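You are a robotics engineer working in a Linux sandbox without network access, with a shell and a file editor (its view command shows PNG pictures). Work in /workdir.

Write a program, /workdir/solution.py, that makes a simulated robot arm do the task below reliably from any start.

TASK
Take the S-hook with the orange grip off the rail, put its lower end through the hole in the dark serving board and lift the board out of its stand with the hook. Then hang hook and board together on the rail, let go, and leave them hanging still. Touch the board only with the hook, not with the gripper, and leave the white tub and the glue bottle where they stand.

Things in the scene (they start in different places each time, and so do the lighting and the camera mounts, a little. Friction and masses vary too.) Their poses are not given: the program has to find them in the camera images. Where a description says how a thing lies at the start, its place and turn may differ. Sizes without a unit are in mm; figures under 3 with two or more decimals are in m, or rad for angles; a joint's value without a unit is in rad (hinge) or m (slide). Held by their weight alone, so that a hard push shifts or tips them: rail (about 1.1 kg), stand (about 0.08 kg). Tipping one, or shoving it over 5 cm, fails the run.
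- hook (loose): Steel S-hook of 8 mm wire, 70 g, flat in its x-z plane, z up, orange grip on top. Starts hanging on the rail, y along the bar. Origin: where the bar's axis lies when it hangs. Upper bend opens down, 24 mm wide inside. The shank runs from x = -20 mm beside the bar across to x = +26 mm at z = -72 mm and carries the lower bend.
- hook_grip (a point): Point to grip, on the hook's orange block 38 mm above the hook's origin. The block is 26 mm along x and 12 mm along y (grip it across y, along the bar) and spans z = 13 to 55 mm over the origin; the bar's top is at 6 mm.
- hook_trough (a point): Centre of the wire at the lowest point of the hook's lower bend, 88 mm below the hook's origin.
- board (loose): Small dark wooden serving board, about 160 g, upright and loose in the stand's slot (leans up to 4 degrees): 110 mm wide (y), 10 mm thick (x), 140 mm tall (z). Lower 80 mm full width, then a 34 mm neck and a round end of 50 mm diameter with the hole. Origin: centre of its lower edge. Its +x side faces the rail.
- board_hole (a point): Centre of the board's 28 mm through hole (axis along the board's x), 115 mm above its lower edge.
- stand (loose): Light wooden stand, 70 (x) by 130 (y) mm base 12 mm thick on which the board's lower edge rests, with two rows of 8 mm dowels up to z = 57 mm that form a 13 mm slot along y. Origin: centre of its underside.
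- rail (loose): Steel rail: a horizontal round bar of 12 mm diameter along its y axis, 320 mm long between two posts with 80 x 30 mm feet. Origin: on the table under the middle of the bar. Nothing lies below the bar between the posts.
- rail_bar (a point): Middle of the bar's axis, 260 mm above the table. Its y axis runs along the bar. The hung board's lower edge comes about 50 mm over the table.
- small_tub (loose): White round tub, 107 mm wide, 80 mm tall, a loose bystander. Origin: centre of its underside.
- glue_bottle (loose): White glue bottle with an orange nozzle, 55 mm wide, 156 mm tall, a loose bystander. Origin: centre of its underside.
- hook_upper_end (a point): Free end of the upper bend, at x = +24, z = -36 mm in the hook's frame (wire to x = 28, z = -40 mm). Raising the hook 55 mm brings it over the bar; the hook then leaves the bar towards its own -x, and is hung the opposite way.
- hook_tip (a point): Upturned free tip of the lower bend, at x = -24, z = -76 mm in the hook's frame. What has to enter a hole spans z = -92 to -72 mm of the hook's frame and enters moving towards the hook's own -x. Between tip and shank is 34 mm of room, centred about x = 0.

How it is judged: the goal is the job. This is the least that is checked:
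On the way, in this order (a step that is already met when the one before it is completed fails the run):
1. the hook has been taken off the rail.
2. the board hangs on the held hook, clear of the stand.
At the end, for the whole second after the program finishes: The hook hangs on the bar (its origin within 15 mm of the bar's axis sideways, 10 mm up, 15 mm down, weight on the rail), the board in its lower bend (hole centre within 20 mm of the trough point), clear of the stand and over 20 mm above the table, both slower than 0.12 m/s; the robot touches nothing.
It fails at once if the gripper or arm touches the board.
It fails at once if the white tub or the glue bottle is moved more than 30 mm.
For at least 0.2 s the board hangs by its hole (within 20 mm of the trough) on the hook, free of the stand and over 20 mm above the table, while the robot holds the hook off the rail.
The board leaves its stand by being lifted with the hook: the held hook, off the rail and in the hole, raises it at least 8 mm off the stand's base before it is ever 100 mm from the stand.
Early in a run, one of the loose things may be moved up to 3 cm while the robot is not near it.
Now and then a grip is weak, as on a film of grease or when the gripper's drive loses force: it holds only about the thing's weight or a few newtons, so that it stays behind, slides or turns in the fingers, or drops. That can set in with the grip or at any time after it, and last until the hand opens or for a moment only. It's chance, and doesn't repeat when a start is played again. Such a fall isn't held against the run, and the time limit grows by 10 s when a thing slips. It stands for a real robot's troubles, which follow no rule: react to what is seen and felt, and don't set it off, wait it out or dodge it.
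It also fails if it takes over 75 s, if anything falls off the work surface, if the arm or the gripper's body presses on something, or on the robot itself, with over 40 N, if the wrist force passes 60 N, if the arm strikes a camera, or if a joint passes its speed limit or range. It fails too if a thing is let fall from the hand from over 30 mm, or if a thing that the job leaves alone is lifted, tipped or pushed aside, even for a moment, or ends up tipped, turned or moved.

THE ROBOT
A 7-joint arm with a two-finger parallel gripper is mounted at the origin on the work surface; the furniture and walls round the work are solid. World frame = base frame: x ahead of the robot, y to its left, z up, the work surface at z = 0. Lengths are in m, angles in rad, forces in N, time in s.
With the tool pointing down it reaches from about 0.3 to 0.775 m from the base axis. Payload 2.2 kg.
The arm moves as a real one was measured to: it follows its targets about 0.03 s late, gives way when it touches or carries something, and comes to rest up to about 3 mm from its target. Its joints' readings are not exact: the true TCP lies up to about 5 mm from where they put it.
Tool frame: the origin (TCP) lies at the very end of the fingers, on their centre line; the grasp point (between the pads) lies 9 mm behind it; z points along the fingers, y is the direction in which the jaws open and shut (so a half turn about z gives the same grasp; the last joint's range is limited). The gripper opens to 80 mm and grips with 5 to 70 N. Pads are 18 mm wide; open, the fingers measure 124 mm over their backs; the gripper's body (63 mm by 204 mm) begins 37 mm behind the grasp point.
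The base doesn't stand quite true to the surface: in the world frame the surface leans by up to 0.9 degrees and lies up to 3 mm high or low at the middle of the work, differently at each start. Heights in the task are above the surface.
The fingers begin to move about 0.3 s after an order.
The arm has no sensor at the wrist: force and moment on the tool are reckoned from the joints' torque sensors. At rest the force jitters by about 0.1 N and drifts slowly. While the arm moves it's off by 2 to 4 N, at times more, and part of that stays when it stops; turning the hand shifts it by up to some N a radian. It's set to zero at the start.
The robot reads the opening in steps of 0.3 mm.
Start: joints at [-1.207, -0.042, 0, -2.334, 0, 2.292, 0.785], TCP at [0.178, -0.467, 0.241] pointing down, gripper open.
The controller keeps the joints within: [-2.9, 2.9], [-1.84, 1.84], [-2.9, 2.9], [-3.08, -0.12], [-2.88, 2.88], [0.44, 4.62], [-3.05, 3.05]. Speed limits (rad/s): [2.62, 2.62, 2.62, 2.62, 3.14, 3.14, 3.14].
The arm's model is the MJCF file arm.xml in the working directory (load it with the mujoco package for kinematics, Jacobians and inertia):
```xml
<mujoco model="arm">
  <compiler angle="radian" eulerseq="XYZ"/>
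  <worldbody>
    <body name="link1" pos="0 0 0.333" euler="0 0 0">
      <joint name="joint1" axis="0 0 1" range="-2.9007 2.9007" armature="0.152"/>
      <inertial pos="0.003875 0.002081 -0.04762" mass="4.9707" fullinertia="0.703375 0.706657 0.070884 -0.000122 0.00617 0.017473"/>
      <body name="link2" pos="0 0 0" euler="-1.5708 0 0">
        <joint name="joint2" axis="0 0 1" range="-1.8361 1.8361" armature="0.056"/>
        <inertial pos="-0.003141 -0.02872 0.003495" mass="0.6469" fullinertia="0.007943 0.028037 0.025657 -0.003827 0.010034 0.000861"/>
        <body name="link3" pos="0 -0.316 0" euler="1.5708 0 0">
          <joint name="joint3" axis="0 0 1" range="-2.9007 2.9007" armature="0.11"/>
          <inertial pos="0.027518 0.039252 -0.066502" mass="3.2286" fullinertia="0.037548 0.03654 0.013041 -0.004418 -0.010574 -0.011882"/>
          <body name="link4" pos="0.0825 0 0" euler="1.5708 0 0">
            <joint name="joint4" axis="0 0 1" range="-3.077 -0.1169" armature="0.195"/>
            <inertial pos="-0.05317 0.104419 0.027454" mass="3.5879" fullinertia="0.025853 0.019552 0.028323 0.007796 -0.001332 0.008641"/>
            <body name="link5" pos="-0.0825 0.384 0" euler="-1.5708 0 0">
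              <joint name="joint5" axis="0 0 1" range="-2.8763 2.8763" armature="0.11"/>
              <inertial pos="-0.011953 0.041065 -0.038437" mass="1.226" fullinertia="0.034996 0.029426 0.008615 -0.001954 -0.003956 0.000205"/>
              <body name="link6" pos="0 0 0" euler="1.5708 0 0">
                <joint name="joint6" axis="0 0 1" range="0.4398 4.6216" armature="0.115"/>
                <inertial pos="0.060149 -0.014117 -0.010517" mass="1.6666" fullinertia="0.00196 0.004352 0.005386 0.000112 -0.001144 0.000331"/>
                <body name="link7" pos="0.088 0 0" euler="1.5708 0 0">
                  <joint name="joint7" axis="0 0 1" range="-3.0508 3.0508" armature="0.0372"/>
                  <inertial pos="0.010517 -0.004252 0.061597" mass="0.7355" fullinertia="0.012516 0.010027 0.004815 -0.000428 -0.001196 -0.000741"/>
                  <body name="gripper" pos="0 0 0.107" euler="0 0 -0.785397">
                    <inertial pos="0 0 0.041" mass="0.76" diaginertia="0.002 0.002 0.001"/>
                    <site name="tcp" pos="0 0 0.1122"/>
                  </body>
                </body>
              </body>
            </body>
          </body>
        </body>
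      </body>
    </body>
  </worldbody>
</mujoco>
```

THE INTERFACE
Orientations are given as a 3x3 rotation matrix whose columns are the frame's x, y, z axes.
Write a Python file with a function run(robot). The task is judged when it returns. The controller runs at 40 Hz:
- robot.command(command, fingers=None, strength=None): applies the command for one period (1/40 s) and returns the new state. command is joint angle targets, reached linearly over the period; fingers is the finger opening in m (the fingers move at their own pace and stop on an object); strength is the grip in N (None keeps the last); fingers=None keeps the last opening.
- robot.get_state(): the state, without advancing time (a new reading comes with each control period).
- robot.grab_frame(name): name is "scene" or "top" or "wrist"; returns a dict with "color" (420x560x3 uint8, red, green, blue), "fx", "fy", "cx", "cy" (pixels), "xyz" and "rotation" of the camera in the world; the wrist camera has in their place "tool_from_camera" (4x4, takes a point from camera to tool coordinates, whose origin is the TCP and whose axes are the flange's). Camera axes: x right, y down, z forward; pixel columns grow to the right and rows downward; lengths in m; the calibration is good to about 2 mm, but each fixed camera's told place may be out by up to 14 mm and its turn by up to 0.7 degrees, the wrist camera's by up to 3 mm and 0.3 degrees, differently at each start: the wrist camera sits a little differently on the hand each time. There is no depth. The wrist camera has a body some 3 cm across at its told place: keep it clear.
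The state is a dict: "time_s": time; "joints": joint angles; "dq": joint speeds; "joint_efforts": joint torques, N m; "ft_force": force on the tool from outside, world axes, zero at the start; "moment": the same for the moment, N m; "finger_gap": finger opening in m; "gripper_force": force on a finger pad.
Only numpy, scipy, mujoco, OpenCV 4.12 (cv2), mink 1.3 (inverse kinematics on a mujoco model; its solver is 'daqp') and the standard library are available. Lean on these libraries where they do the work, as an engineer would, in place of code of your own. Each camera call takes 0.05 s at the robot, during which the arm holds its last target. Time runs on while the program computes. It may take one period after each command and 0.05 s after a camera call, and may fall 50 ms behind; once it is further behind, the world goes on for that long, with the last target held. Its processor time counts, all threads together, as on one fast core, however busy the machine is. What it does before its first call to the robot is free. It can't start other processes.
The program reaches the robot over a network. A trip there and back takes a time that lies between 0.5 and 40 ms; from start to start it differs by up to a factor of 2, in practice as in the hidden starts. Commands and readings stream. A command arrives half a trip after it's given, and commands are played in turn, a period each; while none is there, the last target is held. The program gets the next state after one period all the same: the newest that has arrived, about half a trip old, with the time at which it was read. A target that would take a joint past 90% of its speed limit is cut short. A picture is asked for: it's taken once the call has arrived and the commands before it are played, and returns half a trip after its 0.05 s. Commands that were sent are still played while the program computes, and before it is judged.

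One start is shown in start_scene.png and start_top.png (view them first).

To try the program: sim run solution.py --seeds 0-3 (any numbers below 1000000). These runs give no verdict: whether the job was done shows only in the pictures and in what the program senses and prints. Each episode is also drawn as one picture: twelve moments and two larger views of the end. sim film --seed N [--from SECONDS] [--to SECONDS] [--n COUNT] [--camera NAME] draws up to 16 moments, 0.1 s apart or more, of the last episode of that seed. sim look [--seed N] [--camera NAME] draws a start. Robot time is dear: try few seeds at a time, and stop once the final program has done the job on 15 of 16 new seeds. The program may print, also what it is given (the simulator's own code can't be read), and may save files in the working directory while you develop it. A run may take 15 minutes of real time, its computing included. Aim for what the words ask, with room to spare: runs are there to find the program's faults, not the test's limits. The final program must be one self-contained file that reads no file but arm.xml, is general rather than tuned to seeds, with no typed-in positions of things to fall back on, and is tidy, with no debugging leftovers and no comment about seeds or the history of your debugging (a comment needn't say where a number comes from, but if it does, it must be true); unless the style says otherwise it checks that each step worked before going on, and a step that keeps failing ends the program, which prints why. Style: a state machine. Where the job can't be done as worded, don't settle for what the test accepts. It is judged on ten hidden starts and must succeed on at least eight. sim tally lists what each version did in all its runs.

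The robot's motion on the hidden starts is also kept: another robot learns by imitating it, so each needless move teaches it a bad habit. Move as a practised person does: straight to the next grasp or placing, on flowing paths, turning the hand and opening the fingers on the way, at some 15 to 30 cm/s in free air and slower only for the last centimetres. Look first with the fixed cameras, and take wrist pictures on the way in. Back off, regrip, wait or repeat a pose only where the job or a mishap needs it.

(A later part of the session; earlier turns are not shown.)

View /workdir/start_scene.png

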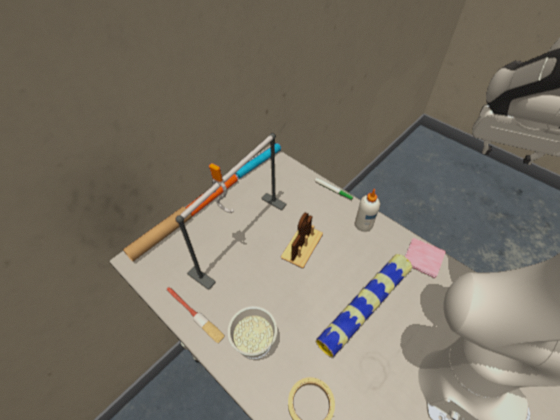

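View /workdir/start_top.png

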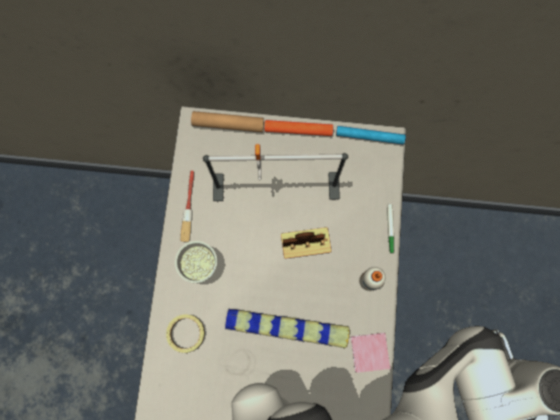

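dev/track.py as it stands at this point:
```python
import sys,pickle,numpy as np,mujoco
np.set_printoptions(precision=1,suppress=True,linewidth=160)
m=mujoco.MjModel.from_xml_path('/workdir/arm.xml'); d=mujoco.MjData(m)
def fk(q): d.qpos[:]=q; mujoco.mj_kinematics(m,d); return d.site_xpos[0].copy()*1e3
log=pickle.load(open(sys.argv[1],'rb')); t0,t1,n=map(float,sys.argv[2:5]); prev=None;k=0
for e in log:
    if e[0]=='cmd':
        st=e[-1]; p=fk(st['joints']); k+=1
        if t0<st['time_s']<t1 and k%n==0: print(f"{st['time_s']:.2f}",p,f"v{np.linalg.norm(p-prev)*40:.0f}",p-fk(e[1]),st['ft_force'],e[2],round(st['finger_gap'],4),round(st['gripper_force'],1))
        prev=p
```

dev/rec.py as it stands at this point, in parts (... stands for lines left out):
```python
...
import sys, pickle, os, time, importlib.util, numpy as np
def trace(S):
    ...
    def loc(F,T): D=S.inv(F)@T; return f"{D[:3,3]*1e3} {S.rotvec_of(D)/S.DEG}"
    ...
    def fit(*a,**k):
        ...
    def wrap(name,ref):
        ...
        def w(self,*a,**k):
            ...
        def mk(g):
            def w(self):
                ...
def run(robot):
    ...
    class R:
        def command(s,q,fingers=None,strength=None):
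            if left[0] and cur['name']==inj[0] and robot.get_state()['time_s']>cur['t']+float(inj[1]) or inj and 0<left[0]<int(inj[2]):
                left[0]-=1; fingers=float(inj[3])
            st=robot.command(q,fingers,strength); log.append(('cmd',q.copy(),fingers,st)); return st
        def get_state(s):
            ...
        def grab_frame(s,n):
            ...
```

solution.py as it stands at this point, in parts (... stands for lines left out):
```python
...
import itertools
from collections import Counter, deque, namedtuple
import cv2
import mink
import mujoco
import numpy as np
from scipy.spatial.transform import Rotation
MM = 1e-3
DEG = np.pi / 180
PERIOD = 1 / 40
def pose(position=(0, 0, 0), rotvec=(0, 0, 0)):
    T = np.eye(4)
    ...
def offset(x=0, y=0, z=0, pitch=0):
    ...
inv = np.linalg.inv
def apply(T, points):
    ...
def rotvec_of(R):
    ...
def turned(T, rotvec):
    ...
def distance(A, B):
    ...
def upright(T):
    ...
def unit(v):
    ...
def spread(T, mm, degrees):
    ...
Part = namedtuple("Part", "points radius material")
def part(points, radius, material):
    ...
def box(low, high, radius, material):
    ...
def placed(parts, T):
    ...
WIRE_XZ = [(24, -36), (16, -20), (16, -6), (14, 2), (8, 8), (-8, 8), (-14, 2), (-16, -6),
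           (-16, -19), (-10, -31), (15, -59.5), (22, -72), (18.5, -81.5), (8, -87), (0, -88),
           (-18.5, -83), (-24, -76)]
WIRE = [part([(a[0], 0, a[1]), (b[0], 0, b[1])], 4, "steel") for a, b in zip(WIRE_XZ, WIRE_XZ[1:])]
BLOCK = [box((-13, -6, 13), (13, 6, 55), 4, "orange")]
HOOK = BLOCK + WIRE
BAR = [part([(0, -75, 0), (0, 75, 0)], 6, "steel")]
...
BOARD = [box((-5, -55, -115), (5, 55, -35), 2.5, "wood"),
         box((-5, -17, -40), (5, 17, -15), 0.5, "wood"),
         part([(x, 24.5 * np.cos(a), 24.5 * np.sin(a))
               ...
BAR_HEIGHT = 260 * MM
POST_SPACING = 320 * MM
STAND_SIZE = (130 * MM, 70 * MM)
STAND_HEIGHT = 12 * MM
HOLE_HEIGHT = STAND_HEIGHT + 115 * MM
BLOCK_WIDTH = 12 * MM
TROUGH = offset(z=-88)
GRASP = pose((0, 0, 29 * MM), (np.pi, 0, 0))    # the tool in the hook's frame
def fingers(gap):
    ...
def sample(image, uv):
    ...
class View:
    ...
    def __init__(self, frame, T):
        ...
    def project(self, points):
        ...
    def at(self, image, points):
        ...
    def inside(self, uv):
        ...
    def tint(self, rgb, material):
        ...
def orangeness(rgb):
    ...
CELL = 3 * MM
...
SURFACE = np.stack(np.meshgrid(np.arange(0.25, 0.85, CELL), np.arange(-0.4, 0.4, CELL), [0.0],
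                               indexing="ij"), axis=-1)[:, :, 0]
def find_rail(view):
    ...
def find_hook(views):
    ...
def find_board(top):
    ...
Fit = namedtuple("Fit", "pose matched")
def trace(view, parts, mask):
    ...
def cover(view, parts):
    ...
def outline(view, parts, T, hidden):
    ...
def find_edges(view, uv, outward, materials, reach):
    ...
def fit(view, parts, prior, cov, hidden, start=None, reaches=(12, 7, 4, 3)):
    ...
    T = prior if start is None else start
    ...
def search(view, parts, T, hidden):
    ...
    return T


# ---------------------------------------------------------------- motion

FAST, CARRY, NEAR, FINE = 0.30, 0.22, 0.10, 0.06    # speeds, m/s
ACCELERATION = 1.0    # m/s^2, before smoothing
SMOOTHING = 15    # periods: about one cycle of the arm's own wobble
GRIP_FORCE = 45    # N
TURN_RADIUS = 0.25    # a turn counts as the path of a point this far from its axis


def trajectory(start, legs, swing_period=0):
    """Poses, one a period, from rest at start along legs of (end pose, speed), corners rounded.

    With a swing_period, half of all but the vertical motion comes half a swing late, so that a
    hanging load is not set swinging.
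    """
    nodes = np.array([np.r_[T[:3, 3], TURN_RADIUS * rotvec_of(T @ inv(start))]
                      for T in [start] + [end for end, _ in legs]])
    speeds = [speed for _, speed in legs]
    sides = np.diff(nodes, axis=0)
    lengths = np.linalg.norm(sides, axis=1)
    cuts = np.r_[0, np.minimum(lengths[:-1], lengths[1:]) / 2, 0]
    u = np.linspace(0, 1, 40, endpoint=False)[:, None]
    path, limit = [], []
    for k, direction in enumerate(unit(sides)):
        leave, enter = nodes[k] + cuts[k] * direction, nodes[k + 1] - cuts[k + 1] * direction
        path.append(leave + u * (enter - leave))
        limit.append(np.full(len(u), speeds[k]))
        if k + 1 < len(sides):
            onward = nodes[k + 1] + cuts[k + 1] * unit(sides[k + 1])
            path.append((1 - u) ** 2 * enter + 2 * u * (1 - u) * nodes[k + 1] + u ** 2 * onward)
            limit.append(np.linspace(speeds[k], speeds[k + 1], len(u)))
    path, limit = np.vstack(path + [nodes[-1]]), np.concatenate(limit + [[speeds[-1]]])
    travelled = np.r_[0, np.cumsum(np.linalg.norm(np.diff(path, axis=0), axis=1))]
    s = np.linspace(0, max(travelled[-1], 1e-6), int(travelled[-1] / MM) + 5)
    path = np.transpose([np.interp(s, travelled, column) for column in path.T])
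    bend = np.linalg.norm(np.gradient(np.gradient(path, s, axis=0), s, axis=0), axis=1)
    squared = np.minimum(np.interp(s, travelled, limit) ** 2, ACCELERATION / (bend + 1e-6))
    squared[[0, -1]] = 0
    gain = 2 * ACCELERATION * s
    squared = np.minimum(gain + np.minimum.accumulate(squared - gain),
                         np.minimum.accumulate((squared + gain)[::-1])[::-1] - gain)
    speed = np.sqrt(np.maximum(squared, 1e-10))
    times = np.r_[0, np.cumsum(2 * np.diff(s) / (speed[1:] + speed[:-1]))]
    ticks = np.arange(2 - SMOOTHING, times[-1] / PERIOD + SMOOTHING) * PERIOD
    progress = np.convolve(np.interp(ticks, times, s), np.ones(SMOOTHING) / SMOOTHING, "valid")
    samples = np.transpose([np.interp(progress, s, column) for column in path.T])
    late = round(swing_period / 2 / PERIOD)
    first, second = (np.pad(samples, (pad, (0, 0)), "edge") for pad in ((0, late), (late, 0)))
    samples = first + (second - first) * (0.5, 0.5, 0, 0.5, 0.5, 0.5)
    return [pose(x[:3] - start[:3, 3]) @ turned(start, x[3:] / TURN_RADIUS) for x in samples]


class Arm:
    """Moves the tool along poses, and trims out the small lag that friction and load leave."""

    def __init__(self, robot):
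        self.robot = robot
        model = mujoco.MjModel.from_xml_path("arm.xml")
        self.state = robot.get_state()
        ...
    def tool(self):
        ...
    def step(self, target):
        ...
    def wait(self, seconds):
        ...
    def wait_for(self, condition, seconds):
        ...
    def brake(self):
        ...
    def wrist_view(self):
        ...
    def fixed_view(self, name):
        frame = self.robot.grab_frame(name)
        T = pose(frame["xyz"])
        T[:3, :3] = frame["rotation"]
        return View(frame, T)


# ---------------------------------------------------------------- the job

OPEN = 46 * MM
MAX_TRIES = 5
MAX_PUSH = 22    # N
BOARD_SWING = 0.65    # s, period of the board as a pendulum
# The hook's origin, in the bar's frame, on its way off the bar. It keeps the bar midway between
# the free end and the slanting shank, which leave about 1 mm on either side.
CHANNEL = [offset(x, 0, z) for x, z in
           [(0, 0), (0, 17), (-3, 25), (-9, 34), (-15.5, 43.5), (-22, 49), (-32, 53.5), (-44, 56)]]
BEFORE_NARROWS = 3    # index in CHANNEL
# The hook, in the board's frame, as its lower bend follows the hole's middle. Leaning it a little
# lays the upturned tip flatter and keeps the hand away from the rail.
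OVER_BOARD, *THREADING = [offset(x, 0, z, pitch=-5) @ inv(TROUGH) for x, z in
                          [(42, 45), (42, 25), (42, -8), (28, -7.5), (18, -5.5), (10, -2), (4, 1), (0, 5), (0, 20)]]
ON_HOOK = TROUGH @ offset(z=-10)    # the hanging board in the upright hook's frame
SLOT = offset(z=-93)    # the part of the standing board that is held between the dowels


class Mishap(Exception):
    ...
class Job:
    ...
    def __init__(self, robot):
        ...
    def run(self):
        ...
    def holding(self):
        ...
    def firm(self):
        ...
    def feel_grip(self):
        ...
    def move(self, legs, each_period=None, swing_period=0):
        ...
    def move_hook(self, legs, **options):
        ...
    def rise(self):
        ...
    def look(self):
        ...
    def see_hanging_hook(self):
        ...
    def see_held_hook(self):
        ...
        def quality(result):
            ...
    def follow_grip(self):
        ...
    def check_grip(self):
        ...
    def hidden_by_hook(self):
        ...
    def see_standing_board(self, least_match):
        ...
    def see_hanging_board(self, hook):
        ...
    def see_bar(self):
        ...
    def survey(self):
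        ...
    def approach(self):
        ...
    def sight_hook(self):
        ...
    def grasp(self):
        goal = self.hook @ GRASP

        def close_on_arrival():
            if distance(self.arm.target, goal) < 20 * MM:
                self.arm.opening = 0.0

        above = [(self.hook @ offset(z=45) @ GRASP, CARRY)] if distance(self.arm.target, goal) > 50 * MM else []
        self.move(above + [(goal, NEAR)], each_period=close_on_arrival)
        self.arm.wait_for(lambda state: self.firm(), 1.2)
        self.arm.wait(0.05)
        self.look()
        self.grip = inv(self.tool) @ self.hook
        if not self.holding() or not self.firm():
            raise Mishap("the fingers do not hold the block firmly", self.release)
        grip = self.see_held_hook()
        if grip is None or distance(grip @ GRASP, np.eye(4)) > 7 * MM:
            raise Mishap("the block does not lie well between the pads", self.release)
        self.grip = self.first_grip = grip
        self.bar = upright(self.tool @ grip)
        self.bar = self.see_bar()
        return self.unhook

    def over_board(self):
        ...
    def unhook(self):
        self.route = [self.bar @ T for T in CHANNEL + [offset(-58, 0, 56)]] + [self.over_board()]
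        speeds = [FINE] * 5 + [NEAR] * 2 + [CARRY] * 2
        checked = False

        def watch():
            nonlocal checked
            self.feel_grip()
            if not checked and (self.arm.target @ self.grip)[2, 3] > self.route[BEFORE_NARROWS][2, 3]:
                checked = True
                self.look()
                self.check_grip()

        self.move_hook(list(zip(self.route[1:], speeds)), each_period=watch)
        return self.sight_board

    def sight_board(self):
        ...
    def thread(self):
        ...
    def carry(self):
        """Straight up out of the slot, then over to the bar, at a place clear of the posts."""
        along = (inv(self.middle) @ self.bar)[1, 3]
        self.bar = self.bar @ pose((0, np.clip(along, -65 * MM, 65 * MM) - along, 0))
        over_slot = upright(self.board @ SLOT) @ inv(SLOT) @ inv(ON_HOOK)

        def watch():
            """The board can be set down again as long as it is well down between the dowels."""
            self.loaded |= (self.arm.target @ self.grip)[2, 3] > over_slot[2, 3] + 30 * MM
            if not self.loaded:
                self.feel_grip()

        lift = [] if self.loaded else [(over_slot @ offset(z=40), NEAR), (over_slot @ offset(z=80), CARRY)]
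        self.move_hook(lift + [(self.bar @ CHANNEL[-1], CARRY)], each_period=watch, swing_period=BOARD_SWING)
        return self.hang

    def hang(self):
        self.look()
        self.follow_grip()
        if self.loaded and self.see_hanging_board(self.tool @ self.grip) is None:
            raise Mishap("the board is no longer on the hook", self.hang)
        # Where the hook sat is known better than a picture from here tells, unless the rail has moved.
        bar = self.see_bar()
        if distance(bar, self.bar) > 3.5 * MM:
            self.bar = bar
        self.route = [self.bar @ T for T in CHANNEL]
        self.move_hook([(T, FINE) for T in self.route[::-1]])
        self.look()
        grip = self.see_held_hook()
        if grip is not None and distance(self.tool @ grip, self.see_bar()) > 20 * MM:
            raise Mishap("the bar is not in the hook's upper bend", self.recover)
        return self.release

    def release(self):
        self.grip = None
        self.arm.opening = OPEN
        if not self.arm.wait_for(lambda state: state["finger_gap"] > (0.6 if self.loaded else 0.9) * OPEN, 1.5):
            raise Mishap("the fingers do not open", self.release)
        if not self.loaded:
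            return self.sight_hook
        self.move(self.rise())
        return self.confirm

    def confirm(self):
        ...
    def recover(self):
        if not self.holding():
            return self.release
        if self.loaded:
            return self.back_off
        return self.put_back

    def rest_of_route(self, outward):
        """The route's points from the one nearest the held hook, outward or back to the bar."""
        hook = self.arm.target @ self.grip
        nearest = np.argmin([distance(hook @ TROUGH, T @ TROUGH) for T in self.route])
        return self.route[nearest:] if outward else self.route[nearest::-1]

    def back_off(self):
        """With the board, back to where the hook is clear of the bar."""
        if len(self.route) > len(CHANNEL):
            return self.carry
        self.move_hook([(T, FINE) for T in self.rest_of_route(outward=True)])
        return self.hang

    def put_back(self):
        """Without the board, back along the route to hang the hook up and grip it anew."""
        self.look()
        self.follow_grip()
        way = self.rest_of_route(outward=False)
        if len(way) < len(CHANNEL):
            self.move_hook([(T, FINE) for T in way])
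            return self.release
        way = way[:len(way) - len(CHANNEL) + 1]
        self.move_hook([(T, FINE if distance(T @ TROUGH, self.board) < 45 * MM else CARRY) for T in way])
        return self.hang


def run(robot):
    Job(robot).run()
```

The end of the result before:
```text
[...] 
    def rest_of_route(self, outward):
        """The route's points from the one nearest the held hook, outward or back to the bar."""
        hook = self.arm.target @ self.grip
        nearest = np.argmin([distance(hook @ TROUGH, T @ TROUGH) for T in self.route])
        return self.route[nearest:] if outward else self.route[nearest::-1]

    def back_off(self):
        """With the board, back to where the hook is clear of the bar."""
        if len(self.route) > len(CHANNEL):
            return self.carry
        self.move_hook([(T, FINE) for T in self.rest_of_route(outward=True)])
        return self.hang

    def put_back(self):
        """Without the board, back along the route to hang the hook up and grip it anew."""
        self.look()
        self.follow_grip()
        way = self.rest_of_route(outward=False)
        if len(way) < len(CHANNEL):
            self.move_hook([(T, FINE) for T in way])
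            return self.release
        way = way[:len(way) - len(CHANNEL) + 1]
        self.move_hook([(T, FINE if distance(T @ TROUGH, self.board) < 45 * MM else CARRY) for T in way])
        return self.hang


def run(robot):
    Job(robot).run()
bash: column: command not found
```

```bash
cd /workdir; python - <<'E'
s=open('solution.py').read()
def rep(a,b):
    global s
    assert s.count(a)==1,a
    s=s.replace(a,b)
a=s.index("    def rest_of_route("); b=s.index("    def back_off(self):")
s=s[:a]+'''    def split_route(self):
        """The route's points behind the held hook and ahead of it, each nearest first."""
        here = self.arm.target @ self.grip @ TROUGH
        points = [T @ TROUGH for T in self.route]
        k = np.argmin([distance(a, here) + distance(here, b) - distance(a, b) for a, b in zip(points, points[1:])])
        return self.route[k::-1], self.route[k + 1:]

'''+s[b:]
rep("self.move_hook([(T, FINE) for T in self.rest_of_route(outward=True)])","_, ahead = self.split_route()\n        self.move_hook([(T, FINE) for T in ahead])")
a=s.index("        way = self.rest_of_route(outward=False)"); b=s.index("def run(robot)")
s=s[:a]+'''        behind, _ = self.split_route()
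        if len(behind) < len(CHANNEL):
            self.move_hook([(T, FINE) for T in behind])
            return self.release
        self.move_hook([(T, FINE if distance(T @ TROUGH, self.board) < 45 * MM else CARRY)
                        for T in behind[:1 - len(CHANNEL)]])
        return self.hang


'''+s[b:]
rep("        self.move_hook(lift + [(self.bar","        self.route += [T for T, _ in lift]\n        self.move_hook(lift + [(self.bar")
rep('''        above = [(self.hook @ offset(z=45) @ GRASP, CARRY)] if distance(self.arm.target, goal) > 50 * MM else []
''','''        far = distance(self.arm.target, goal) > 50 * MM or abs((inv(goal) @ self.arm.target)[1, 3]) > 10 * MM
        above = [(self.hook @ offset(z=45) @ GRASP, CARRY)] if far else []
''')
open('solution.py','w').write(s)
E
python dev/track.py data/run_17165_2014.pkl 0 14.5 3 | cut -c1-52 | paste - - - 
```

```text
0.38 [ 177.6 -466.5  240.4] v4 [-0.3 -0.  -0.2] [ 0.	0.46 [ 177.8 -466.3  240.2] v7 [-1.3 -0.6 -0.9] [-0.	0.53 [ 179.5 -465.6  240.4] v37 [-2.5 -1.9 -2.2] [0.
0.61 [ 184.1 -463.5  241.6] v88 [-3.2 -3.6 -3.4] [ 0	0.68 [ 191.9 -458.6  244.9] v150 [-3.9 -4.6 -3.9] [ 	0.76 [ 202.7 -451.   249.9] v207 [-4.5 -5.  -3.8] [-
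0.83 [ 216.3 -441.3  256.2] v249 [-4.5 -4.9 -3.4] [-	0.91 [ 231.5 -430.5  262.9] v270 [-4.4 -4.5 -3.3] [0	0.98 [ 247.3 -418.9  269.5] v277 [-4.4 -3.9 -3.5] [-
1.06 [ 263.2 -407.2  276.1] v276 [-4.3 -3.3 -3.8] [-	1.13 [ 279.  -396.1  282.9] v271 [-4.4 -3.2 -3.9] [-	1.21 [ 294.8 -385.2  289.9] v272 [-4.5 -3.3 -3.8] [ 
1.28 [ 310.5 -374.2  296.7] v273 [-4.6 -3.4 -3.7] [ 	1.36 [ 326.4 -363.   303.2] v273 [-4.7 -3.3 -3.4] [-	1.43 [ 342.2 -351.5  309.5] v273 [-5. -3. -3.] [-0.2
1.51 [ 357.8 -339.6  315.7] v273 [-5.6 -2.3 -2.3] [-	1.58 [ 373.6 -328.1  321.2] v271 [-6.  -2.1 -1.8] [-	1.66 [ 389.8 -316.8  325.7] v271 [-6.1 -2.2 -2. ] [-
1.73 [ 406.3 -305.7  329.5] v271 [-5.9 -2.4 -2.3] [-	1.81 [ 422.8 -294.2  333.1] v272 [-5.9 -2.4 -2.4] [0	1.88 [ 439.2 -282.6  336.7] v272 [-5.9 -2.2 -2.1] [-
1.96 [ 455.5 -270.9  339.8] v270 [-6.1 -2.  -1.9] [-	2.03 [ 471.9 -259.4  342.3] v269 [-6.3 -2.  -1.8] [-	2.11 [ 488.3 -248.   344.2] v268 [-6.4 -2.1 -1.8] [-
2.18 [ 504.9 -236.5  345.7] v270 [-6.5 -2.1 -1.8] [-	2.26 [ 521.5 -224.9  346.9] v271 [-6.5 -2.1 -1.7] [-	2.33 [ 538.  -213.3  347.7] v270 [-6.6 -2.1 -1.8] [-
2.41 [ 554.5 -201.7  348.3] v269 [-6.8 -2.1 -2. ] [ 	2.48 [ 571.  -190.2  348.9] v269 [-6.8 -2.1 -2.2] [-	2.56 [ 587.5 -178.7  349.7] v267 [-6.7 -2.  -2.2] [-
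2.63 [ 603.5 -167.5  350.4] v254 [-6.1 -1.4 -2.3] [0	2.71 [ 618.1 -157.3  351. ] v226 [-4.9 -0.6 -2.3] [-	2.78 [ 630.3 -149.   351.4] v181 [-3.3  0.2 -2.4] [0
2.86 [ 639.4 -143.2  351.8] v124 [-1.7  0.9 -2.4] [-	2.93 [ 644.9 -140.1  352.3] v65 [-0.2  1.4 -2.3] [-0	3.01 [ 647.1 -139.5  353.1] v22 [ 0.2  1.  -1.8] [-0
3.08 [ 647.4 -140.1  354. ] v14 [-0.1  0.1 -1.1] [-0	3.26 [ 647.5 -140.   354.2] v15 [-0.4 -0.1 -0.8] [-0	3.33 [ 647.6 -139.7  354.1] v5 [-0.9  0.  -0.7] [-0.
3.41 [ 648.3 -139.2  353.6] v19 [-2.2 -0.2 -0.1] [-1	3.48 [ 650.8 -138.3  352.2] v52 [-4.  -0.6  0.7] [-1	3.56 [ 655.9 -136.4  349.2] v99 [-5.4 -0.8  1. ] [-1
3.63 [ 663.7 -133.7  344.3] v138 [-5.7 -0.7  0.7] [-	3.71 [ 672.7 -130.7  337.9] v158 [-4.5 -0.3  1.2] [-	3.78 [ 680.6 -128.2  329.1] v162 [-1.7  0.4  1.9] [ 
3.86 [ 684.5 -127.1  318.3] v151 [0.4 0.8 0.7] [ 0.7	3.93 [ 685.3 -127.6  308.8] v112 [ 1.2  0.1 -0.2] [ 	4.01 [ 684.7 -128.3  302. ] v81 [ 1.  -0.7 -0.3] [-1
4.08 [ 684.  -128.1  297.1] v60 [ 0.6 -0.7 -0.7] [-0	4.16 [ 683.6 -127.8  293.7] v41 [ 0.4 -0.7 -0.8] [-0	4.23 [ 683.4 -127.8  291.3] v28 [ 0.3 -0.7 -1.1] [ 0
4.31 [ 683.4 -127.7  290. ] v12 [ 0.3 -0.7 -1.6] [ 0	4.38 [ 683.4 -127.6  289.9] v2 [ 0.4 -0.8 -1.7] [ 0.	4.46 [ 683.4 -127.6  290.4] v7 [ 0.4 -0.8 -1.1] [-0.
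4.53 [ 683.3 -127.5  290.5] v3 [ 0.3 -0.8 -0.7] [-0.	4.61 [ 683.  -127.4  290.2] v7 [ 0.1 -0.8 -0.8] [-0.	4.68 [ 683.1 -127.4  290.1] v2 [ 0.2 -0.9 -0.8] [-1.
4.82 [ 683.1 -127.4  290.1] v0 [ 0.2 -0.9 -0.9] [-1.	4.89 [ 683.2 -127.4  290.3] v6 [ 0.3 -1.  -1.7] [-1.	4.97 [ 683.4 -127.4  291. ] v16 [ 0.6 -0.9 -2.8] [-0
5.04 [ 683.5 -127.3  293.1] v37 [ 0.9 -0.9 -3.3] [-0	5.12 [ 683.2 -127.3  296.8] v55 [ 0.9 -0.9 -3.1] [-0	5.19 [ 682.9 -127.2  301.3] v61 [ 0.8 -0.8 -2.4] [-0
5.27 [ 682.4 -127.1  305.7] v56 [ 0.8 -0.7 -2. ] [-1	5.34 [ 681.6 -126.9  309.3] v48 [ 1.2 -0.5 -2.3] [-0	5.42 [ 680.5 -126.7  312.7] v48 [ 1.9 -0.4 -2.9] [ 0
5.49 [ 678.5 -126.4  316.2] v58 [ 2.3 -0.1 -3.2] [-0	5.57 [ 676.1 -126.2  320.3] v65 [ 2.4  0.  -2.9] [-0	5.69 [ 672.1 -126.3  326.3] v156 [ 0.9 -0.1 -0.6] [-
5.77 [ 670.7 -126.2  327.8] v25 [ 1.9 -0.2 -2.5] [-0	5.84 [ 668.8 -126.1  329.9] v47 [ 3.  -0.2 -4.3] [ 0	5.92 [ 665.6 -125.9  334.1] v82 [ 3.9 -0.2 -3.8] [ 0
5.99 [ 660.6 -125.7  339.2] v99 [ 4.1 -0.3 -1.9] [ 0	6.07 [ 654.2 -125.3  343. ] v102 [ 4.2 -0.3 -0.6] [-	6.14 [ 646.4 -124.7  344.8] v108 [ 4.5 -0.3 -0.7] [-
6.22 [ 638.  -124.2  345.9] v119 [ 5.5 -0.4 -0.6] [ 	6.29 [ 627.9 -123.5  345.9] v143 [ 6.2 -1.4  1.5] [1	6.37 [ 617.2 -121.3  342.7] v158 [ 5.2 -3.7  5.3] [-
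6.44 [ 606.9 -116.7  334.6] v202 [ 5.4 -4.   5. ] [ 	6.52 [ 596.3 -110.4  323.7] v223 [ 6.  -3.1  2.5] [-	6.59 [ 584.9 -104.2  313.7] v214 [ 6.4 -2.5  1.3] [0
6.67 [573.1 -98.9 305.6] v198 [ 5.3 -2.2  1.3] [ 0.2	6.74 [562.1 -94.4 298.9] v171 [ 3.2 -2.   1.2] [-1.2	6.82 [553.6 -90.8 293.2] v129 [ 1.3 -1.4  0.3] [-0.8
6.89 [548.6 -88.3 288.9] v77 [-0.1 -0.8 -1.2] [-1.2 	6.97 [546.7 -87.1 286.9] v23 [-0.5 -0.4 -2.2] [ 0.1 	7.04 [546.6 -87.  286.8] v5 [-0.3 -0.6 -2.2] [ 0.7 -
7.22 [546.7 -86.9 287.4] v11 [-0.1 -0.6 -1.7] [ 0.2 	7.30 [546.7 -86.9 287.3] v1 [-0.  -0.6 -1.2] [ 0.4 -	7.38 [546.4 -86.8 286.9] v14 [-0.2 -0.5  0.7] [ 0.5 
7.45 [545.6 -86.7 284.5] v48 [-0.9 -0.4  3.4] [-0.2 	7.53 [544.9 -86.8 278.1] v106 [-1.3 -0.3  5. ] [-1.2	7.60 [544.6 -86.9 267.7] v152 [-1.5 -0.3  4.2] [-0.2
7.67 [544.8 -87.  255.7] v158 [-1.3 -0.4  2.5] [-1.5	7.75 [545.2 -87.1 244.8] v136 [-1.  -0.5  1.1] [-1.6	7.83 [544.8 -87.  236.2] v103 [ 2.  -0.7 -1.2] [ 0.9
7.90 [541.3 -86.8 231.9] v67 [ 4.1 -1.  -5.7] [ 0.6 	7.97 [535.8 -86.3 233.7] v91 [ 3.6 -1.  -4.9] [-0.5 	8.05 [530.4 -85.6 238.5] v95 [ 2.7 -0.8 -0.8] [ 0.2 
8.12 [524.9 -84.8 240.6] v72 [ 1.6 -0.4  0.8] [-0.2 	8.20 [520.4 -84.2 239.5] v59 [ 1.1 -0.2 -1.2] [ 0.3 	8.28 [517.2 -84.1 239. ] v39 [ 1.8 -0.3 -3.4] [ 1.  
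8.35 [514.3 -84.  241.1] v56 [ 3.  -0.6 -3.4] [ 0.4 	8.43 [510.4 -83.5 244.5] v74 [ 3.  -0.4 -2.5] [-0.7 	8.50 [505.9 -82.8 247.6] v71 [ 1.4 -0.  -2.7] [-0.6 
8.57 [503.5 -82.6 251.4] v57 [-0.6  0.3 -3.1] [-1.  	8.65 [503.5 -82.8 255.3] v49 [-0.7  0.2 -2.7] [-0.4 	8.72 [503.7 -82.9 257.5] v24 [-0.5  0.  -3.4] [-0.5 
8.80 [504.3 -83.1 259.2] v23 [ 0.  -0.1 -3.9] [ 0.  	8.88 [504.3 -83.1 260.9] v22 [ 0.2 -0.1 -3.6] [ 0.4 	8.95 [503.9 -83.  262.3] v16 [-0.1 -0.1 -2.8] [-0.6 
9.07 [503.7 -83.  262.7] v2 [-0.4 -0.  -2.8] [ 0.5 -	9.15 [503.7 -83.1 262.8] v4 [-0.7 -0.1 -4. ] [ 0.3 -	9.22 [504.  -83.1 264.1] v25 [-0.8 -0.1 -5.3] [-0.7 
9.30 [504.7 -83.2 267.3] v53 [-0.7 -0.2 -5.9] [-1.4 	9.38 [505.6 -83.3 272.2] v73 [-0.7 -0.3 -6.1] [ 0.1 	9.45 [506.5 -83.2 278.5] v90 [-1.1 -0.2 -6.5] [-1.7 
9.53 [507.7 -83.  286.2] v114 [-1.2 -0.1 -7.8] [-0.3	9.60 [509.5 -83.  296.2] v145 [-0.6 -0.1 -8.4] [-0.4	9.68 [511.2 -83.1 308. ] v165 [ 0.  -0.2 -8. ] [-0.3
9.75 [512.2 -83.3 320.6] v169 [-1.1  0.  -7.4] [-0.2	9.82 [514.3 -83.7 332.8] v160 [-4.6  1.2 -3.8] [-2.5	9.90 [519.6 -84.8 340.8] v115 [-6.5  2.1  1.9] [-3.5
9.97 [527.8 -87.  340.9] v126 [-5.4  2.2  0.6] [-1.2	10.05 [537.1 -90.  337.3] v138 [-4.   1.8 -4.5] [-1.	10.12 [546.7 -93.4 336.8] v143 [-5.5  2.1 -6.6] [-1.
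10.20 [558.2 -97.3 340.4] v182 [-7.5  2.6 -4.5] [-1.	10.28 [ 571.6 -101.9  344.2] v198 [-7.5  2.5 -2.1] [	10.35 [ 585.6 -106.7  345.1] v195 [-6.4  2.  -2.4] [
10.43 [ 598.7 -111.   344.2] v179 [-4.9  1.5 -4.2] [	10.50 [ 610.1 -114.7  343.9] v149 [-3.7  1.2 -5. ] [	10.57 [ 619.2 -117.6  344.9] v117 [-2.9  1.  -4.3] [
10.65 [ 626.  -119.9  346. ] v86 [-2.2  0.9 -3.4] [-	10.72 [ 630.8 -121.5  346.4] v61 [-1.7  0.8 -2.9] [-	10.80 [ 634.4 -122.7  346.3] v44 [-1.1  0.6 -3. ] [-
10.88 [ 636.7 -123.5  346.1] v25 [-0.5  0.5 -3.2] [-	10.95 [ 637.6 -123.8  346.1] v9 [-0.1  0.4 -3.2] [-1	11.03 [ 637.7 -123.9  346.5] v6 [-0.2  0.4 -2.8] [-1
11.15 [ 637.7 -123.9  346.6] v2 [-0.6  0.5 -2.6] [-0	11.22 [ 638.  -124.1  346.5] v9 [-1.6  0.5 -2.3] [-1	11.30 [ 639.5 -124.4  346.2] v26 [-2.3  0.4 -2.1] [-
11.38 [ 642.1 -124.8  345.4] v42 [-2.7  0.2 -2.2] [-	11.45 [ 645.8 -125.1  344.3] v55 [-2.9  0.1 -2.5] [-	11.53 [ 650.  -125.4  343. ] v62 [-2.8 -0.  -2.5] [-
11.60 [ 654.4 -125.8  341.4] v62 [-2.4 -0.1 -2.4] [-	11.68 [ 658.5 -126.   339.5] v60 [-2.2 -0.1 -2.3] [-	11.75 [ 662.2 -126.1  337.1] v58 [-2. -0. -2.] [ 0.6
11.82 [ 665.4 -126.1  334.3] v57 [-1.9  0.1 -1.7] [-	11.90 [ 667.9 -126.3  331. ] v55 [-2.1  0.1 -1.5] [-	11.97 [ 670.3 -126.5  327.5] v58 [-2.3  0.1 -1.4] [-
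12.05 [ 672.9 -126.7  323.7] v61 [-2.4  0.  -1.4] [-	12.12 [ 675.5 -126.8  319.9] v60 [-2.4  0.1 -1.6] [-	12.20 [ 678.  -126.9  316.2] v60 [-2.1  0.2 -1.4] [-
12.28 [ 680.2 -127.   312.2] v60 [-1.7  0.2 -1.3] [ 	12.35 [ 681.7 -127.1  308. ] v59 [-1.1  0.1 -1.1] [-	12.43 [ 682.6 -127.3  303.9] v57 [-0.3 -0.  -0.8] [-
12.50 [ 682.7 -127.3  299.7] v55 [-0.2 -0.1 -1.1] [-	12.57 [ 682.4 -127.2  296. ] v46 [-0.5  0.  -1.7] [-	12.65 [ 682.2 -127.2  293.4] v29 [-0.7  0.  -2.1] [-
12.72 [ 682.2 -127.1  292. ] v15 [-0.7  0.1 -2.2] [-	12.80 [ 682.3 -127.2  291.4] v6 [-0.7  0.1 -2.3] [-1	12.93 [ 682.4 -127.2  291.3] v1 [-0.6  0.1 -2.1] [-0
13.00 [ 682.4 -127.2  291.3] v1 [-0.6  0.1 -1.9] [-0	13.07 [ 682.3 -127.1  291.2] v3 [-0.7  0.2 -1.8] [-0	13.15 [ 682.3 -127.2  291. ] v3 [-0.7  0.1 -1.8] [-0
13.22 [ 682.4 -127.2  290.9] v7 [-0.6  0.1 -1.7] [-1	13.30 [ 682.8 -127.3  291.4] v5 [-0.1  0.  -1.1] [-0	13.38 [ 682.8 -127.3  291.4] v1 [-0.1 -0.  -0.9] [-0
13.45 [ 682.9 -127.3  291.4] v2 [ 0.  -0.  -0.7] [-0	13.53 [ 682.8 -127.4  291.4] v1 [ 0.1 -0.1 -1.6] [-0	13.60 [ 683.  -127.4  292. ] v16 [ 0.4 -0.2 -4. ] [-
13.68 [ 683.3 -127.4  295.5] v67 [ 0.8 -0.2 -6.7] [-	13.75 [ 683.2 -127.5  303.8] v132 [ 0.8 -0.3 -7.6] [	13.82 [ 682.9 -127.4  316.1] v175 [ 0.6 -0.2 -6.5] [
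13.90 [ 682.4 -127.3  329.4] v174 [ 0.1 -0.1 -4.3] [	13.97 [ 682.  -127.2  340.7] v136 [-0.3 -0.  -2.1] [	14.05 [ 681.9 -127.1  348.1] v79 [-0.4  0.  -0.3] [-
14.12 [ 681.6 -127.1  351.2] v25 [-0.8  0.1  0.5] [-	14.20 [ 681.7 -127.1  351.4] v9 [-0.9  0.1 -0. ] [-0	14.32 [ 682.1 -127.2  350. ] v32 [-0.6  0.  -1.6] [-
14.40 [ 682.3 -127.3  350.2] v7 [-0.4 -0.  -1.6] [-1
```

```bash
cd /workdir; python - <<'E'
s=open('solution.py').read()
def rep(a,b):
    global s
    assert s.count(a)==1,a
    s=s.replace(a,b)
a=s.index("def trajectory("); b=s.index("class Arm:")
s=s[:a]+'''def rounded(nodes, speeds):
    """Points and speed limits along a polygon whose corners are rounded up to the shorter side's middle."""
    sides = np.diff(nodes, axis=0)
    lengths, directions = np.linalg.norm(sides, axis=1), unit(sides)
    cuts = np.r_[0, np.minimum(lengths[:-1], lengths[1:]) / 2, 0]
    u = np.linspace(0, 1, 60, endpoint=False)[:, None]
    path, limit = [], []
    for k, direction in enumerate(directions):
        begin, end = nodes[k] + cuts[k] * direction, nodes[k + 1] - cuts[k + 1] * direction
        path.append(begin + u * (end - begin))
        limit.append(np.full(len(u), speeds[k]))
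        if k + 1 < len(sides):
            onward = nodes[k + 1] + cuts[k + 1] * directions[k + 1]
            path.append((1 - u) ** 2 * end + 2 * u * (1 - u) * nodes[k + 1] + u ** 2 * onward)
            limit.append(np.linspace(speeds[k], speeds[k + 1], len(u)))
    return np.vstack(path + [nodes[-1]]), np.concatenate(limit + [speeds[-1:]])


def timed(path, limit):
    """The path's points, one a period, from rest to rest within its speed limits."""
    travelled = np.r_[0, np.cumsum(np.linalg.norm(np.diff(path, axis=0), axis=1))]
    s = np.linspace(0, max(travelled[-1], 1e-6), int(travelled[-1] / MM) + 5)
    path = np.transpose([np.interp(s, travelled, column) for column in path.T])
    bend = np.linalg.norm(np.gradient(np.gradient(path, s, axis=0), s, axis=0), axis=1)
    limit = np.minimum(np.interp(s, travelled, limit), np.sqrt(CORNERING / (bend + 1e-6)))
    # Slow stretches are lengthened, so that they stay slow after smoothing.
    limit = np.where(abs(s[:, None] - s) <= 0.35 * SMOOTHING * PERIOD * limit, limit, np.inf).min(axis=1)
    limit[[0, -1]] = 0
    gain = 2 * ACCELERATION * s
    squared = np.minimum(np.minimum.accumulate(limit ** 2 - gain) + gain,
                         np.minimum.accumulate((limit ** 2 + gain)[::-1])[::-1] - gain)
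    speed = np.sqrt(np.maximum(squared, 1e-10))
    times = np.r_[0, np.cumsum(2 * np.diff(s) / (speed[1:] + speed[:-1]))]
    ticks = np.arange(2 - SMOOTHING, times[-1] / PERIOD + SMOOTHING) * PERIOD
    progress = np.convolve(np.interp(ticks, times, s), np.ones(SMOOTHING) / SMOOTHING, "valid")
    return np.transpose([np.interp(progress, s, column) for column in path.T])


def trajectory(start, legs, swing_period=0):
    """Poses, one a period, from start along legs of (end pose, speed).

    With a swing_period, half of all but the vertical motion comes half a swing late, so that a
    hanging load is not set swinging.
    """
    ends, speeds = zip(*legs)
    nodes = np.array([np.r_[(T - start)[:3, 3], TURN_RADIUS * rotvec_of(T @ inv(start))] for T in (start, *ends)])
    samples = timed(*rounded(nodes, speeds))
    late = round(swing_period / 2 / PERIOD)
    first, second = (np.pad(samples, (pad, (0, 0)), "edge") for pad in ((0, late), (late, 0)))
    samples = first + (second - first) * (0.5, 0.5, 0, 0.5, 0.5, 0.5)
    return [pose(x[:3]) @ turned(start, x[3:] / TURN_RADIUS) for x in samples]


'''+s[b:]
rep("SMOOTHING = 15","CORNERING = 0.4    # m/s^2\nSMOOTHING = 15")
rep("[(42, 45), (42, 25), (42, -8), (28, -7.5), (18, -5.5), (10, -2), (4, 1), (0, 5), (0, 20)]","[(44, 45), (44, 25), (44, -8), (20, -6), (10, -2), (4, 1), (0, 5), (0, 20)]")
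rep("[self.bar @ T for T in CHANNEL + [offset(-58, 0, 56)]]","[self.bar @ T for T in CHANNEL]")
rep("[NEAR] * 2 + [CARRY] * 2","[NEAR] * 2 + [CARRY]")
rep("(over_slot @ offset(z=40), NEAR), (over_slot @ offset(z=80), CARRY)","(over_slot @ offset(z=22), NEAR), (over_slot @ offset(z=92), CARRY)")
rep("        self.move(self.rise())\n","        if legs := self.rise():\n            self.move(legs)\n")
open('solution.py','w').write(s)
E
cat > dev/clear.py <<'E'
"""Clearances along the measured joint path, by the program's own estimates of hook, bar and board."""
import sys; sys.path.insert(0,'dev')
exec(open('dev/t7.py').read().split('E=[]')[0])
W=np.array(WIRE_XZ,float); D=np.concatenate([np.linspace(a,b,15) for a,b in zip(W,W[1:])]); D3=np.c_[D[:,0],0*D[:,0],D[:,1]]*1e-3
for p in sys.argv[1:]:
    log=pickle.load(open(p,'rb')); V=views(p); ft=[n[1]['time_s'] for e,n in zip(log,log[1:]) if e[0]=='frame' and e[1]=='wrist']
    if len(V)>10: print(p,'has retries'); continue
    j=job(V,1); j.grip=inv(GRASP); grip=j.grip=j.see_held_hook(); j.bar=upright(j.tool@grip); bar=j.see_bar()
    j=job(V,3); j.grip=grip; j.bar=bar; j.board=find_board(fixed(p)[0]); B=j.see_standing_board(.6)
    rows=[]
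    for e in log:
        if e[0]=='cmd':
            t=e[-1]['time_s']; T=fk(e[-1]['joints']); H=T@grip; q=apply(inv(bar)@H,D3)*1e3; r=apply(inv(B)@H,D3)*1e3
            rad=np.hypot(r[:,1],r[:,2]); s=np.c_[abs(r[:,0])-5,np.where(r[:,2]>0,abs(rad-19.5)-5.5,14-rad)]
            body=apply(inv(bar)@T,[(x,y,z) for x in np.linspace(-.0315,.0315,8) for y in np.linspace(-.102,.102,30) for z in(-.046,)]+[(x,y,z) for x in(-.011,.011) for y in(-.03,0,.03) for z in np.linspace(-.046,0,8)])*1e3
            rows.append((t,np.hypot(q[:,0],q[:,2]).min()-10,(np.linalg.norm(np.maximum(s,0),axis=1)+np.minimum(s.max(1),0)).min()-4,(inv(bar)@H)[2,3]*1e3,(inv(B)@H@TROUGH)[2,3]*1e3,np.hypot(body[:,0],body[:,2]).min()-6))
    R=np.array(rows); w=lambda a,b:(R[:,0]>ft[a])&(R[:,0]<ft[b]); up=R[:,3]>12
    k=np.where(w(3,4)&(R[:,4]<4))[0][-1]
    print(p[-14:],'out %.1f  hole %.1f  in %.1f  hand-bar %.0f  D %.0f  times'%(R[w(1,3)&up,1].min(),R[w(2,4)&(R[:,0]<=R[k,0]),2].min(),R[w(4,6)&up,1].min(),R[w(1,6),5].min(),-(inv(bar)@B)[0,3]*1e3),np.round(ft,1))
E
python dev/clear.py data/run_17165_2014.pkl data/run_16585_1642.pkl; sim run dev/rec.py --seeds 19,20,2 | grep -vE "see_|^    [0-9.]+ [a-z_]+$"; python dev/clear.py $(ls -t data/run_* | head -3)
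```

```text
17165_2014.pkl out 0.5  hole 3.3  in 0.3  hand-bar 24  D 171  times [ 3.2  4.7  5.7  7.1  9.  11.1 12.9 14.3 14.5]
16585_1642.pkl out 0.7  hole 4.5  in 0.0  hand-bar 24  D 172  times [ 3.1  4.7  5.7  7.7  9.7 12.  14.  15.4 15.6]
seed 19: ran (17.4 s, 0.23 s of it while the program computed)
  peaks (forces smoothed over 0.04 s; joint_speed as a share of its limit): {'wrist_N': 3.0, 'joint_speed': 0.31}
  printed:
    16.0 s: hook and board hang still on the rail
    /workdir/data/run_17381_2158.pkl
seed 20: ran (17.91 s, 0.52 s of it while the program computed)
  peaks (forces smoothed over 0.04 s; joint_speed as a share of its limit): {'wrist_N': 3.15, 'joint_speed': 0.36}
  printed:
    16.5 s: hook and board hang still on the rail
    /workdir/data/run_17379_2160.pkl
seed 2: ran (17.43 s, 0.44 s of it while the program computed)
  peaks (forces smoothed over 0.04 s; joint_speed as a share of its limit): {'wrist_N': 3.53, 'joint_speed': 0.3}
  printed:
    16.1 s: hook and board hang still on the rail
    /workdir/data/run_17377_2159.pkl
seed 2 drawn, picture: /workdir/pics/film_32_2.png
seed 19 drawn, picture: /workdir/pics/film_32_19.png
seed 20 drawn, picture: /workdir/pics/film_32_20.png
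3 run
17381_2158.pkl out 0.7  hole 4.3  in 0.2  hand-bar 22  D 221  times [ 3.2  4.8  5.7  7.6  9.7 12.6 14.4 15.8 16. ]
17379_2160.pkl out 0.5  hole 3.9  in 0.2  hand-bar 24  D 207  times [ 3.4  5.1  6.   7.9 10.1 12.8 14.6 16.1 16.3 16.5]
17377_2159.pkl out 0.7  hole 3.7  in 0.3  hand-bar 24  D 113  times [ 3.6  5.3  6.2  8.  10.1 12.6 14.4 15.9 16.1]
```

```bash
cd /workdir; sed -e 's/^    print(p\[-14:\].*/    print(np.round(R[w(3,4)][14:70:3][:,[0,2,4,6,7]].T,1)); m=w(4,6)\&(R[:,1]<2.5)\&up; print(R[m][::2,[1,3,8]].T)/' -e 's/min()-6))/min()-6,*(inv(B)@H@TROUGH)[:2,3]*1e3,(inv(bar)@H)[0,3]*1e3))/' dev/clear.py > dev/clear2.py; python dev/clear2.py $(ls -t data/run_* | head -3)
```

```text
[[ 8.   8.1  8.2  8.2  8.3  8.4  8.4  8.5  8.6  8.7  8.8  8.8  8.9  9.   9.   9.1  9.2  9.3  9.4]
 [16.4 11.2 10.1 10.3 10.5 10.6 10.1  9.7  8.2  6.   4.5  4.3  5.   6.2  7.3  5.5  3.3  0.1 -3.5]
 [29.5 20.7 12.3  5.8  1.5 -1.6 -4.8 -7.7 -8.1 -6.2 -4.6 -4.4 -4.  -2.3  0.   2.5  5.3  8.8 12.5]
 [43.9 43.8 43.9 44.1 44.2 43.3 40.9 37.3 32.8 28.5 24.2 19.4 15.3 11.7  7.8  4.1  1.4  0.4  0.5]
 [-0.3 -0.3 -0.1  0.1  0.1 -0.2 -0.4  0.1  0.7  0.9  0.6 -0.1  0.1  0.5  0.5  0.2  0.1  0.  -0.1]]
[[  1.9   1.    0.3   0.4   0.9   1.2   1.4   1.8   2.4]
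 [ 47.7  46.   44.1  42.2  39.9  37.4  34.6  32.   29.5]
 [-21.3 -19.2 -17.4 -15.4 -13.6 -12.  -10.4  -8.6  -6.9]]
[[ 8.4  8.4  8.5  8.6  8.7  8.7  8.8  8.9  9.   9.   9.1  9.2  9.3  9.3  9.4  9.5  9.6  9.6  9.7]
 [15.5 10.9 10.3 10.4 10.4 10.3  9.9  9.8  8.2  5.8  4.1  4.   5.1  6.1  7.2  5.4  3.  -0.3 -3.7]
 [28.9 19.8 11.6  5.3  1.3 -1.8 -5.2 -8.  -8.1 -6.  -4.2 -4.1 -3.8 -2.2  0.1  2.7  5.7  9.3 12.6]
 [43.2 43.8 44.1 44.2 44.  42.9 40.5 37.  32.7 28.2 23.7 18.9 14.9 11.7  7.8  3.9  1.3  0.4  0.3]
 [ 0.2 -0.  -0.1 -0.1 -0.1  0.1  0.1 -0.1 -0.3 -0.2 -0.   0.1 -0.  -0.2 -0.2 -0.1  0.   0.   0.1]]
[[  1.9   1.1   0.5   0.2   0.5   1.    1.5   1.9   2.3]
 [ 47.7  46.   44.   41.9  39.7  37.3  34.8  32.3  29.7]
 [-21.3 -19.1 -17.1 -15.5 -13.8 -12.2 -10.4  -8.7  -7. ]]
[[ 8.4  8.5  8.6  8.7  8.7  8.8  8.9  9.   9.   9.1  9.2  9.3  9.3  9.4  9.5  9.6  9.6  9.7  9.8]
 [15.7 10.9 10.1 10.2 10.3 10.2 10.   9.9  8.4  5.9  4.   3.8  5.1  6.6  7.4  5.6  3.5  0.2 -3.2]
 [29.6 20.6 12.2  5.7  1.6 -1.4 -4.8 -7.8 -8.  -5.9 -4.  -3.7 -3.7 -2.5 -0.1  2.5  5.2  8.8 12.2]
 [43.1 43.6 44.  44.1 44.  43.  40.8 37.4 33.  28.2 23.3 18.7 14.9 11.4  8.2  4.7  1.5  0.5  0.3]
 [ 0.2 -0.1 -0.2 -0.3 -0.3 -0.2 -0.2 -0.1 -0.2 -0.2 -0.2 -0.2 -0.3 -0.4 -0.4 -0.3 -0.1  0.1  0.1]]
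[[  2.1   1.2   0.5   0.3   0.8   1.2   1.6   2.    2.4]
 [ 47.8  46.1  44.2  42.1  39.9  37.4  34.7  32.1  29.6]
 [-21.2 -19.  -17.2 -15.5 -13.7 -12.  -10.3  -8.6  -6.9]]
```

```bash
cd /workdir; python - <<'E'
s=open('solution.py').read()
s=s.replace("(20, -6), (10, -2), (4, 1)","(20, -7.5), (10, -2.5), (4, 1)").replace("(-15.5, 43.5), (-22, 49)","(-15.5, 44), (-22, 49.5)")
open('solution.py','w').write(s)
r=open('dev/rec.py').read()
r=r.replace("left[0]-=1; fingers=float(inj[3])","left[0]-=1; v=float(inj[3]); fingers,strength=(v,strength) if v<1 else (fingers,v)")
open('dev/rec.py','w').write(r)
E
echo "carry 0.15 20 20" > dev/inject.txt; sim run dev/rec.py --seeds 21 | grep -v "see_bar"; rm dev/inject.txt; sim film --seed 21 --from 9.5 --to 13.5 --n 12 --camera wrist
```

```text
seed 21: ran (32.96 s, 0.49 s of it while the program computed)
  peaks (forces smoothed over 0.04 s; joint_speed as a share of its limit): {'wrist_N': 2.91, 'joint_speed': 0.37}
  printed:
    0.00 survey
    0.00 approach
    3.23 sight_hook
       3.29 see_hanging_hook [-1.  -4.1 -1.4] [-0.5  2.7 -0.4] {'level': 0.77, 'orange': 1.0, 'steel': 0.67} 2 0.036
       3.29 see_standing_board [ -4.7 -20.6  -0.7] [-0.2  0.5 -0.3] {'level': 0.93, 'wood': 0.91} 1 0.016
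    3.29 grasp
       4.95 see_held_hook [-1.1 -0.3  1.2] [-0.1  0.4  0.2] {'level': 0.93, 'orange': 1.0, 'steel': 0.73} 1 0.031
    4.95 unhook
       5.95 see_held_hook [ 0.1  0.  -0.3] [-0.1 -0.6 -0. ] {'level': 0.86, 'orange': 1.0, 'steel': 0.46} 1 0.032
    6.0 s, unhook: the grip has lost its force
    6.20 recover
    6.20 put_back
       6.25 see_held_hook [ 0.5 -0.1 -4. ] [-0.  -0.2  0. ] {'level': 0.87, 'orange': 1.0, 'steel': 0.53} 1 0.028
    7.38 release
    8.03 sight_hook
       8.08 see_hanging_hook [-0.9  0.1 -1.8] [-0.8  2.5  0.4] {'level': 0.84, 'orange': 0.99, 'steel': 0.8} 2 0.059
       8.08 see_standing_board [-0.  -0.1  1. ] [-0.   0.1 -0.4] {'level': 0.86, 'wood': 0.91} 1 0.036
    8.08 grasp
       8.98 see_held_hook [0.3 0.1 0.9] [-0.1 -0.4  0.1] {'level': 0.8, 'orange': 1.0, 'steel': 0.74} 1 0.031
    8.98 unhook
       9.91 see_held_hook [-0.1  0.  -0. ] [0.  0.3 0. ] {'level': 0.75, 'orange': 0.97, 'steel': 0.54} 1 0.032
    11.58 sight_board
       11.63 see_held_hook [ 0.1 -0.   0.4] [ 0.1  0.4 -0.1] {'level': 0.93, 'orange': 0.97, 'steel': 0.79} 1 0.036
       11.63 see_standing_board [0.3 0.4 0.1] [-0.4 -0.2  0.5] {'level': 0.92, 'wood': 0.92} 1 0.032
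    11.63 thread
       13.77 see_held_hook [-0.1 -0.1  0.5] [ 0.   0.6 -0. ] {'level': 0.93, 'orange': 0.97, 'steel': 0.58} 1 0.041
       13.77 see_hanging_board [-2.9 -0.2  0.4] [-0.4 -1.   0. ] {'level': 0.87, 'wood': 0.9} 1 0.022
    13.77 carry
    13.9 s, carry: the grip has lost its force
    14.10 recover
    14.10 put_back
       14.16 see_held_hook [-0.1 -0.1  0.4] [ 0.   0.5 -0. ] {'level': 0.93, 'orange': 0.97, 'steel': 0.58} 1 0.030
    17.18 hang
       17.23 see_held_hook [-0.1 -0.   0. ] [0.  0.4 0.1] {'level': 1.0, 'orange': 0.97, 'steel': 0.8} 1 0.033
       19.36 see_held_hook [-0.2  0.   0. ] [0.  0.3 0.1] {'level': 0.93, 'orange': 1.0, 'steel': 0.74} 1 0.028
    19.36 release
    20.01 sight_hook
       20.06 see_hanging_hook [-0.6 -0.1 -1.1] [-0.9  0.6  0.5] {'level': 0.89, 'orange': 1.0, 'steel': 0.83} 2 0.058
       20.06 see_standing_board None {'level': 1.0, 'wood': 0.57} 1 0.039
    20.06 grasp
       20.94 see_held_hook [0.4 0.4 1.2] [-0.2  0.3  0.1] {'level': 1.0, 'orange': 1.0, 'steel': 0.76} 1 0.032
    20.94 unhook
       21.84 see_held_hook [ 0.2 -0.1  0.4] [-0.   0.1 -0.1] {'level': 0.93, 'orange': 1.0, 'steel': 0.52} 1 0.031
    23.49 sight_board
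       23.54 see_held_hook [ 0.3 -0.1  0.5] [ 0.   0.1 -0.1] {'level': 1.0, 'orange': 0.97, 'steel': 0.76} 1 0.035
       23.54 see_standing_board [-0.4  0.1  0.3] [-0.  0.  0.] {'level': 0.92, 'wood': 0.88} 1 0.035
    23.54 thread
       25.62 see_held_hook [ 0.1 -0.1  0.5] [ 0.   0.3 -0. ] {'level': 1.0, 'orange': 0.97, 'steel': 0.63} 1 0.033
       25.62 see_hanging_board [-2.5 -0.1  0.6] [-0.5 -0.8 -0. ] {'level': 0.94, 'wood': 0.95} 1 0.020
    25.62 carry
    28.12 hang
       28.17 see_held_hook [ 0.1 -0.1  0.3] [-0.   0.2  0.1] {'level': 1.0, 'orange': 0.97, 'steel': 0.74} 1 0.032
       28.17 see_hanging_board [-1.8 -0.   0.5] [-0.1  2.2 -0.1] {'level': 0.98, 'wood': 0.99} 1 0.026
       29.98 see_held_hook [ 0.  -0.1  0.2] [-0.   0.2 -0. ] {'level': 1.0, 'orange': 1.0, 'steel': 0.66} 1 0.032
    29.98 release
    31.38 confirm
       31.43 see_hanging_hook [ 0.7 -0.1 -0.7] [-0.7 -2.1  0.3] {'level': 0.93, 'orange': 0.95, 'steel': 0.75} 2 0.048
       31.43 see_hanging_board [-1.9  0.2  0.6] [-0.6  0.7 -0.3] {'level': 0.96, 'wood': 0.96} 1 0.019
       31.57 see_hanging_hook [ 0.9 -0.1 -0.4] [-0.8 -1.7  0.3] {'level': 0.92, 'orange': 0.95, 'steel': 0.74} 2 0.048
       31.57 see_hanging_board [-2.   0.3  0.6] [-0.7  1.1 -0.3] {'level': 0.96, 'wood': 0.96} 1 0.019
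    31.6 s: hook and board hang still on the rail
    /workdir/data/run_17457_2259.pkl
seed 21 drawn, picture: /workdir/pics/film_33_21.png
1 run
picture: /workdir/pics/part_0_21.png
```

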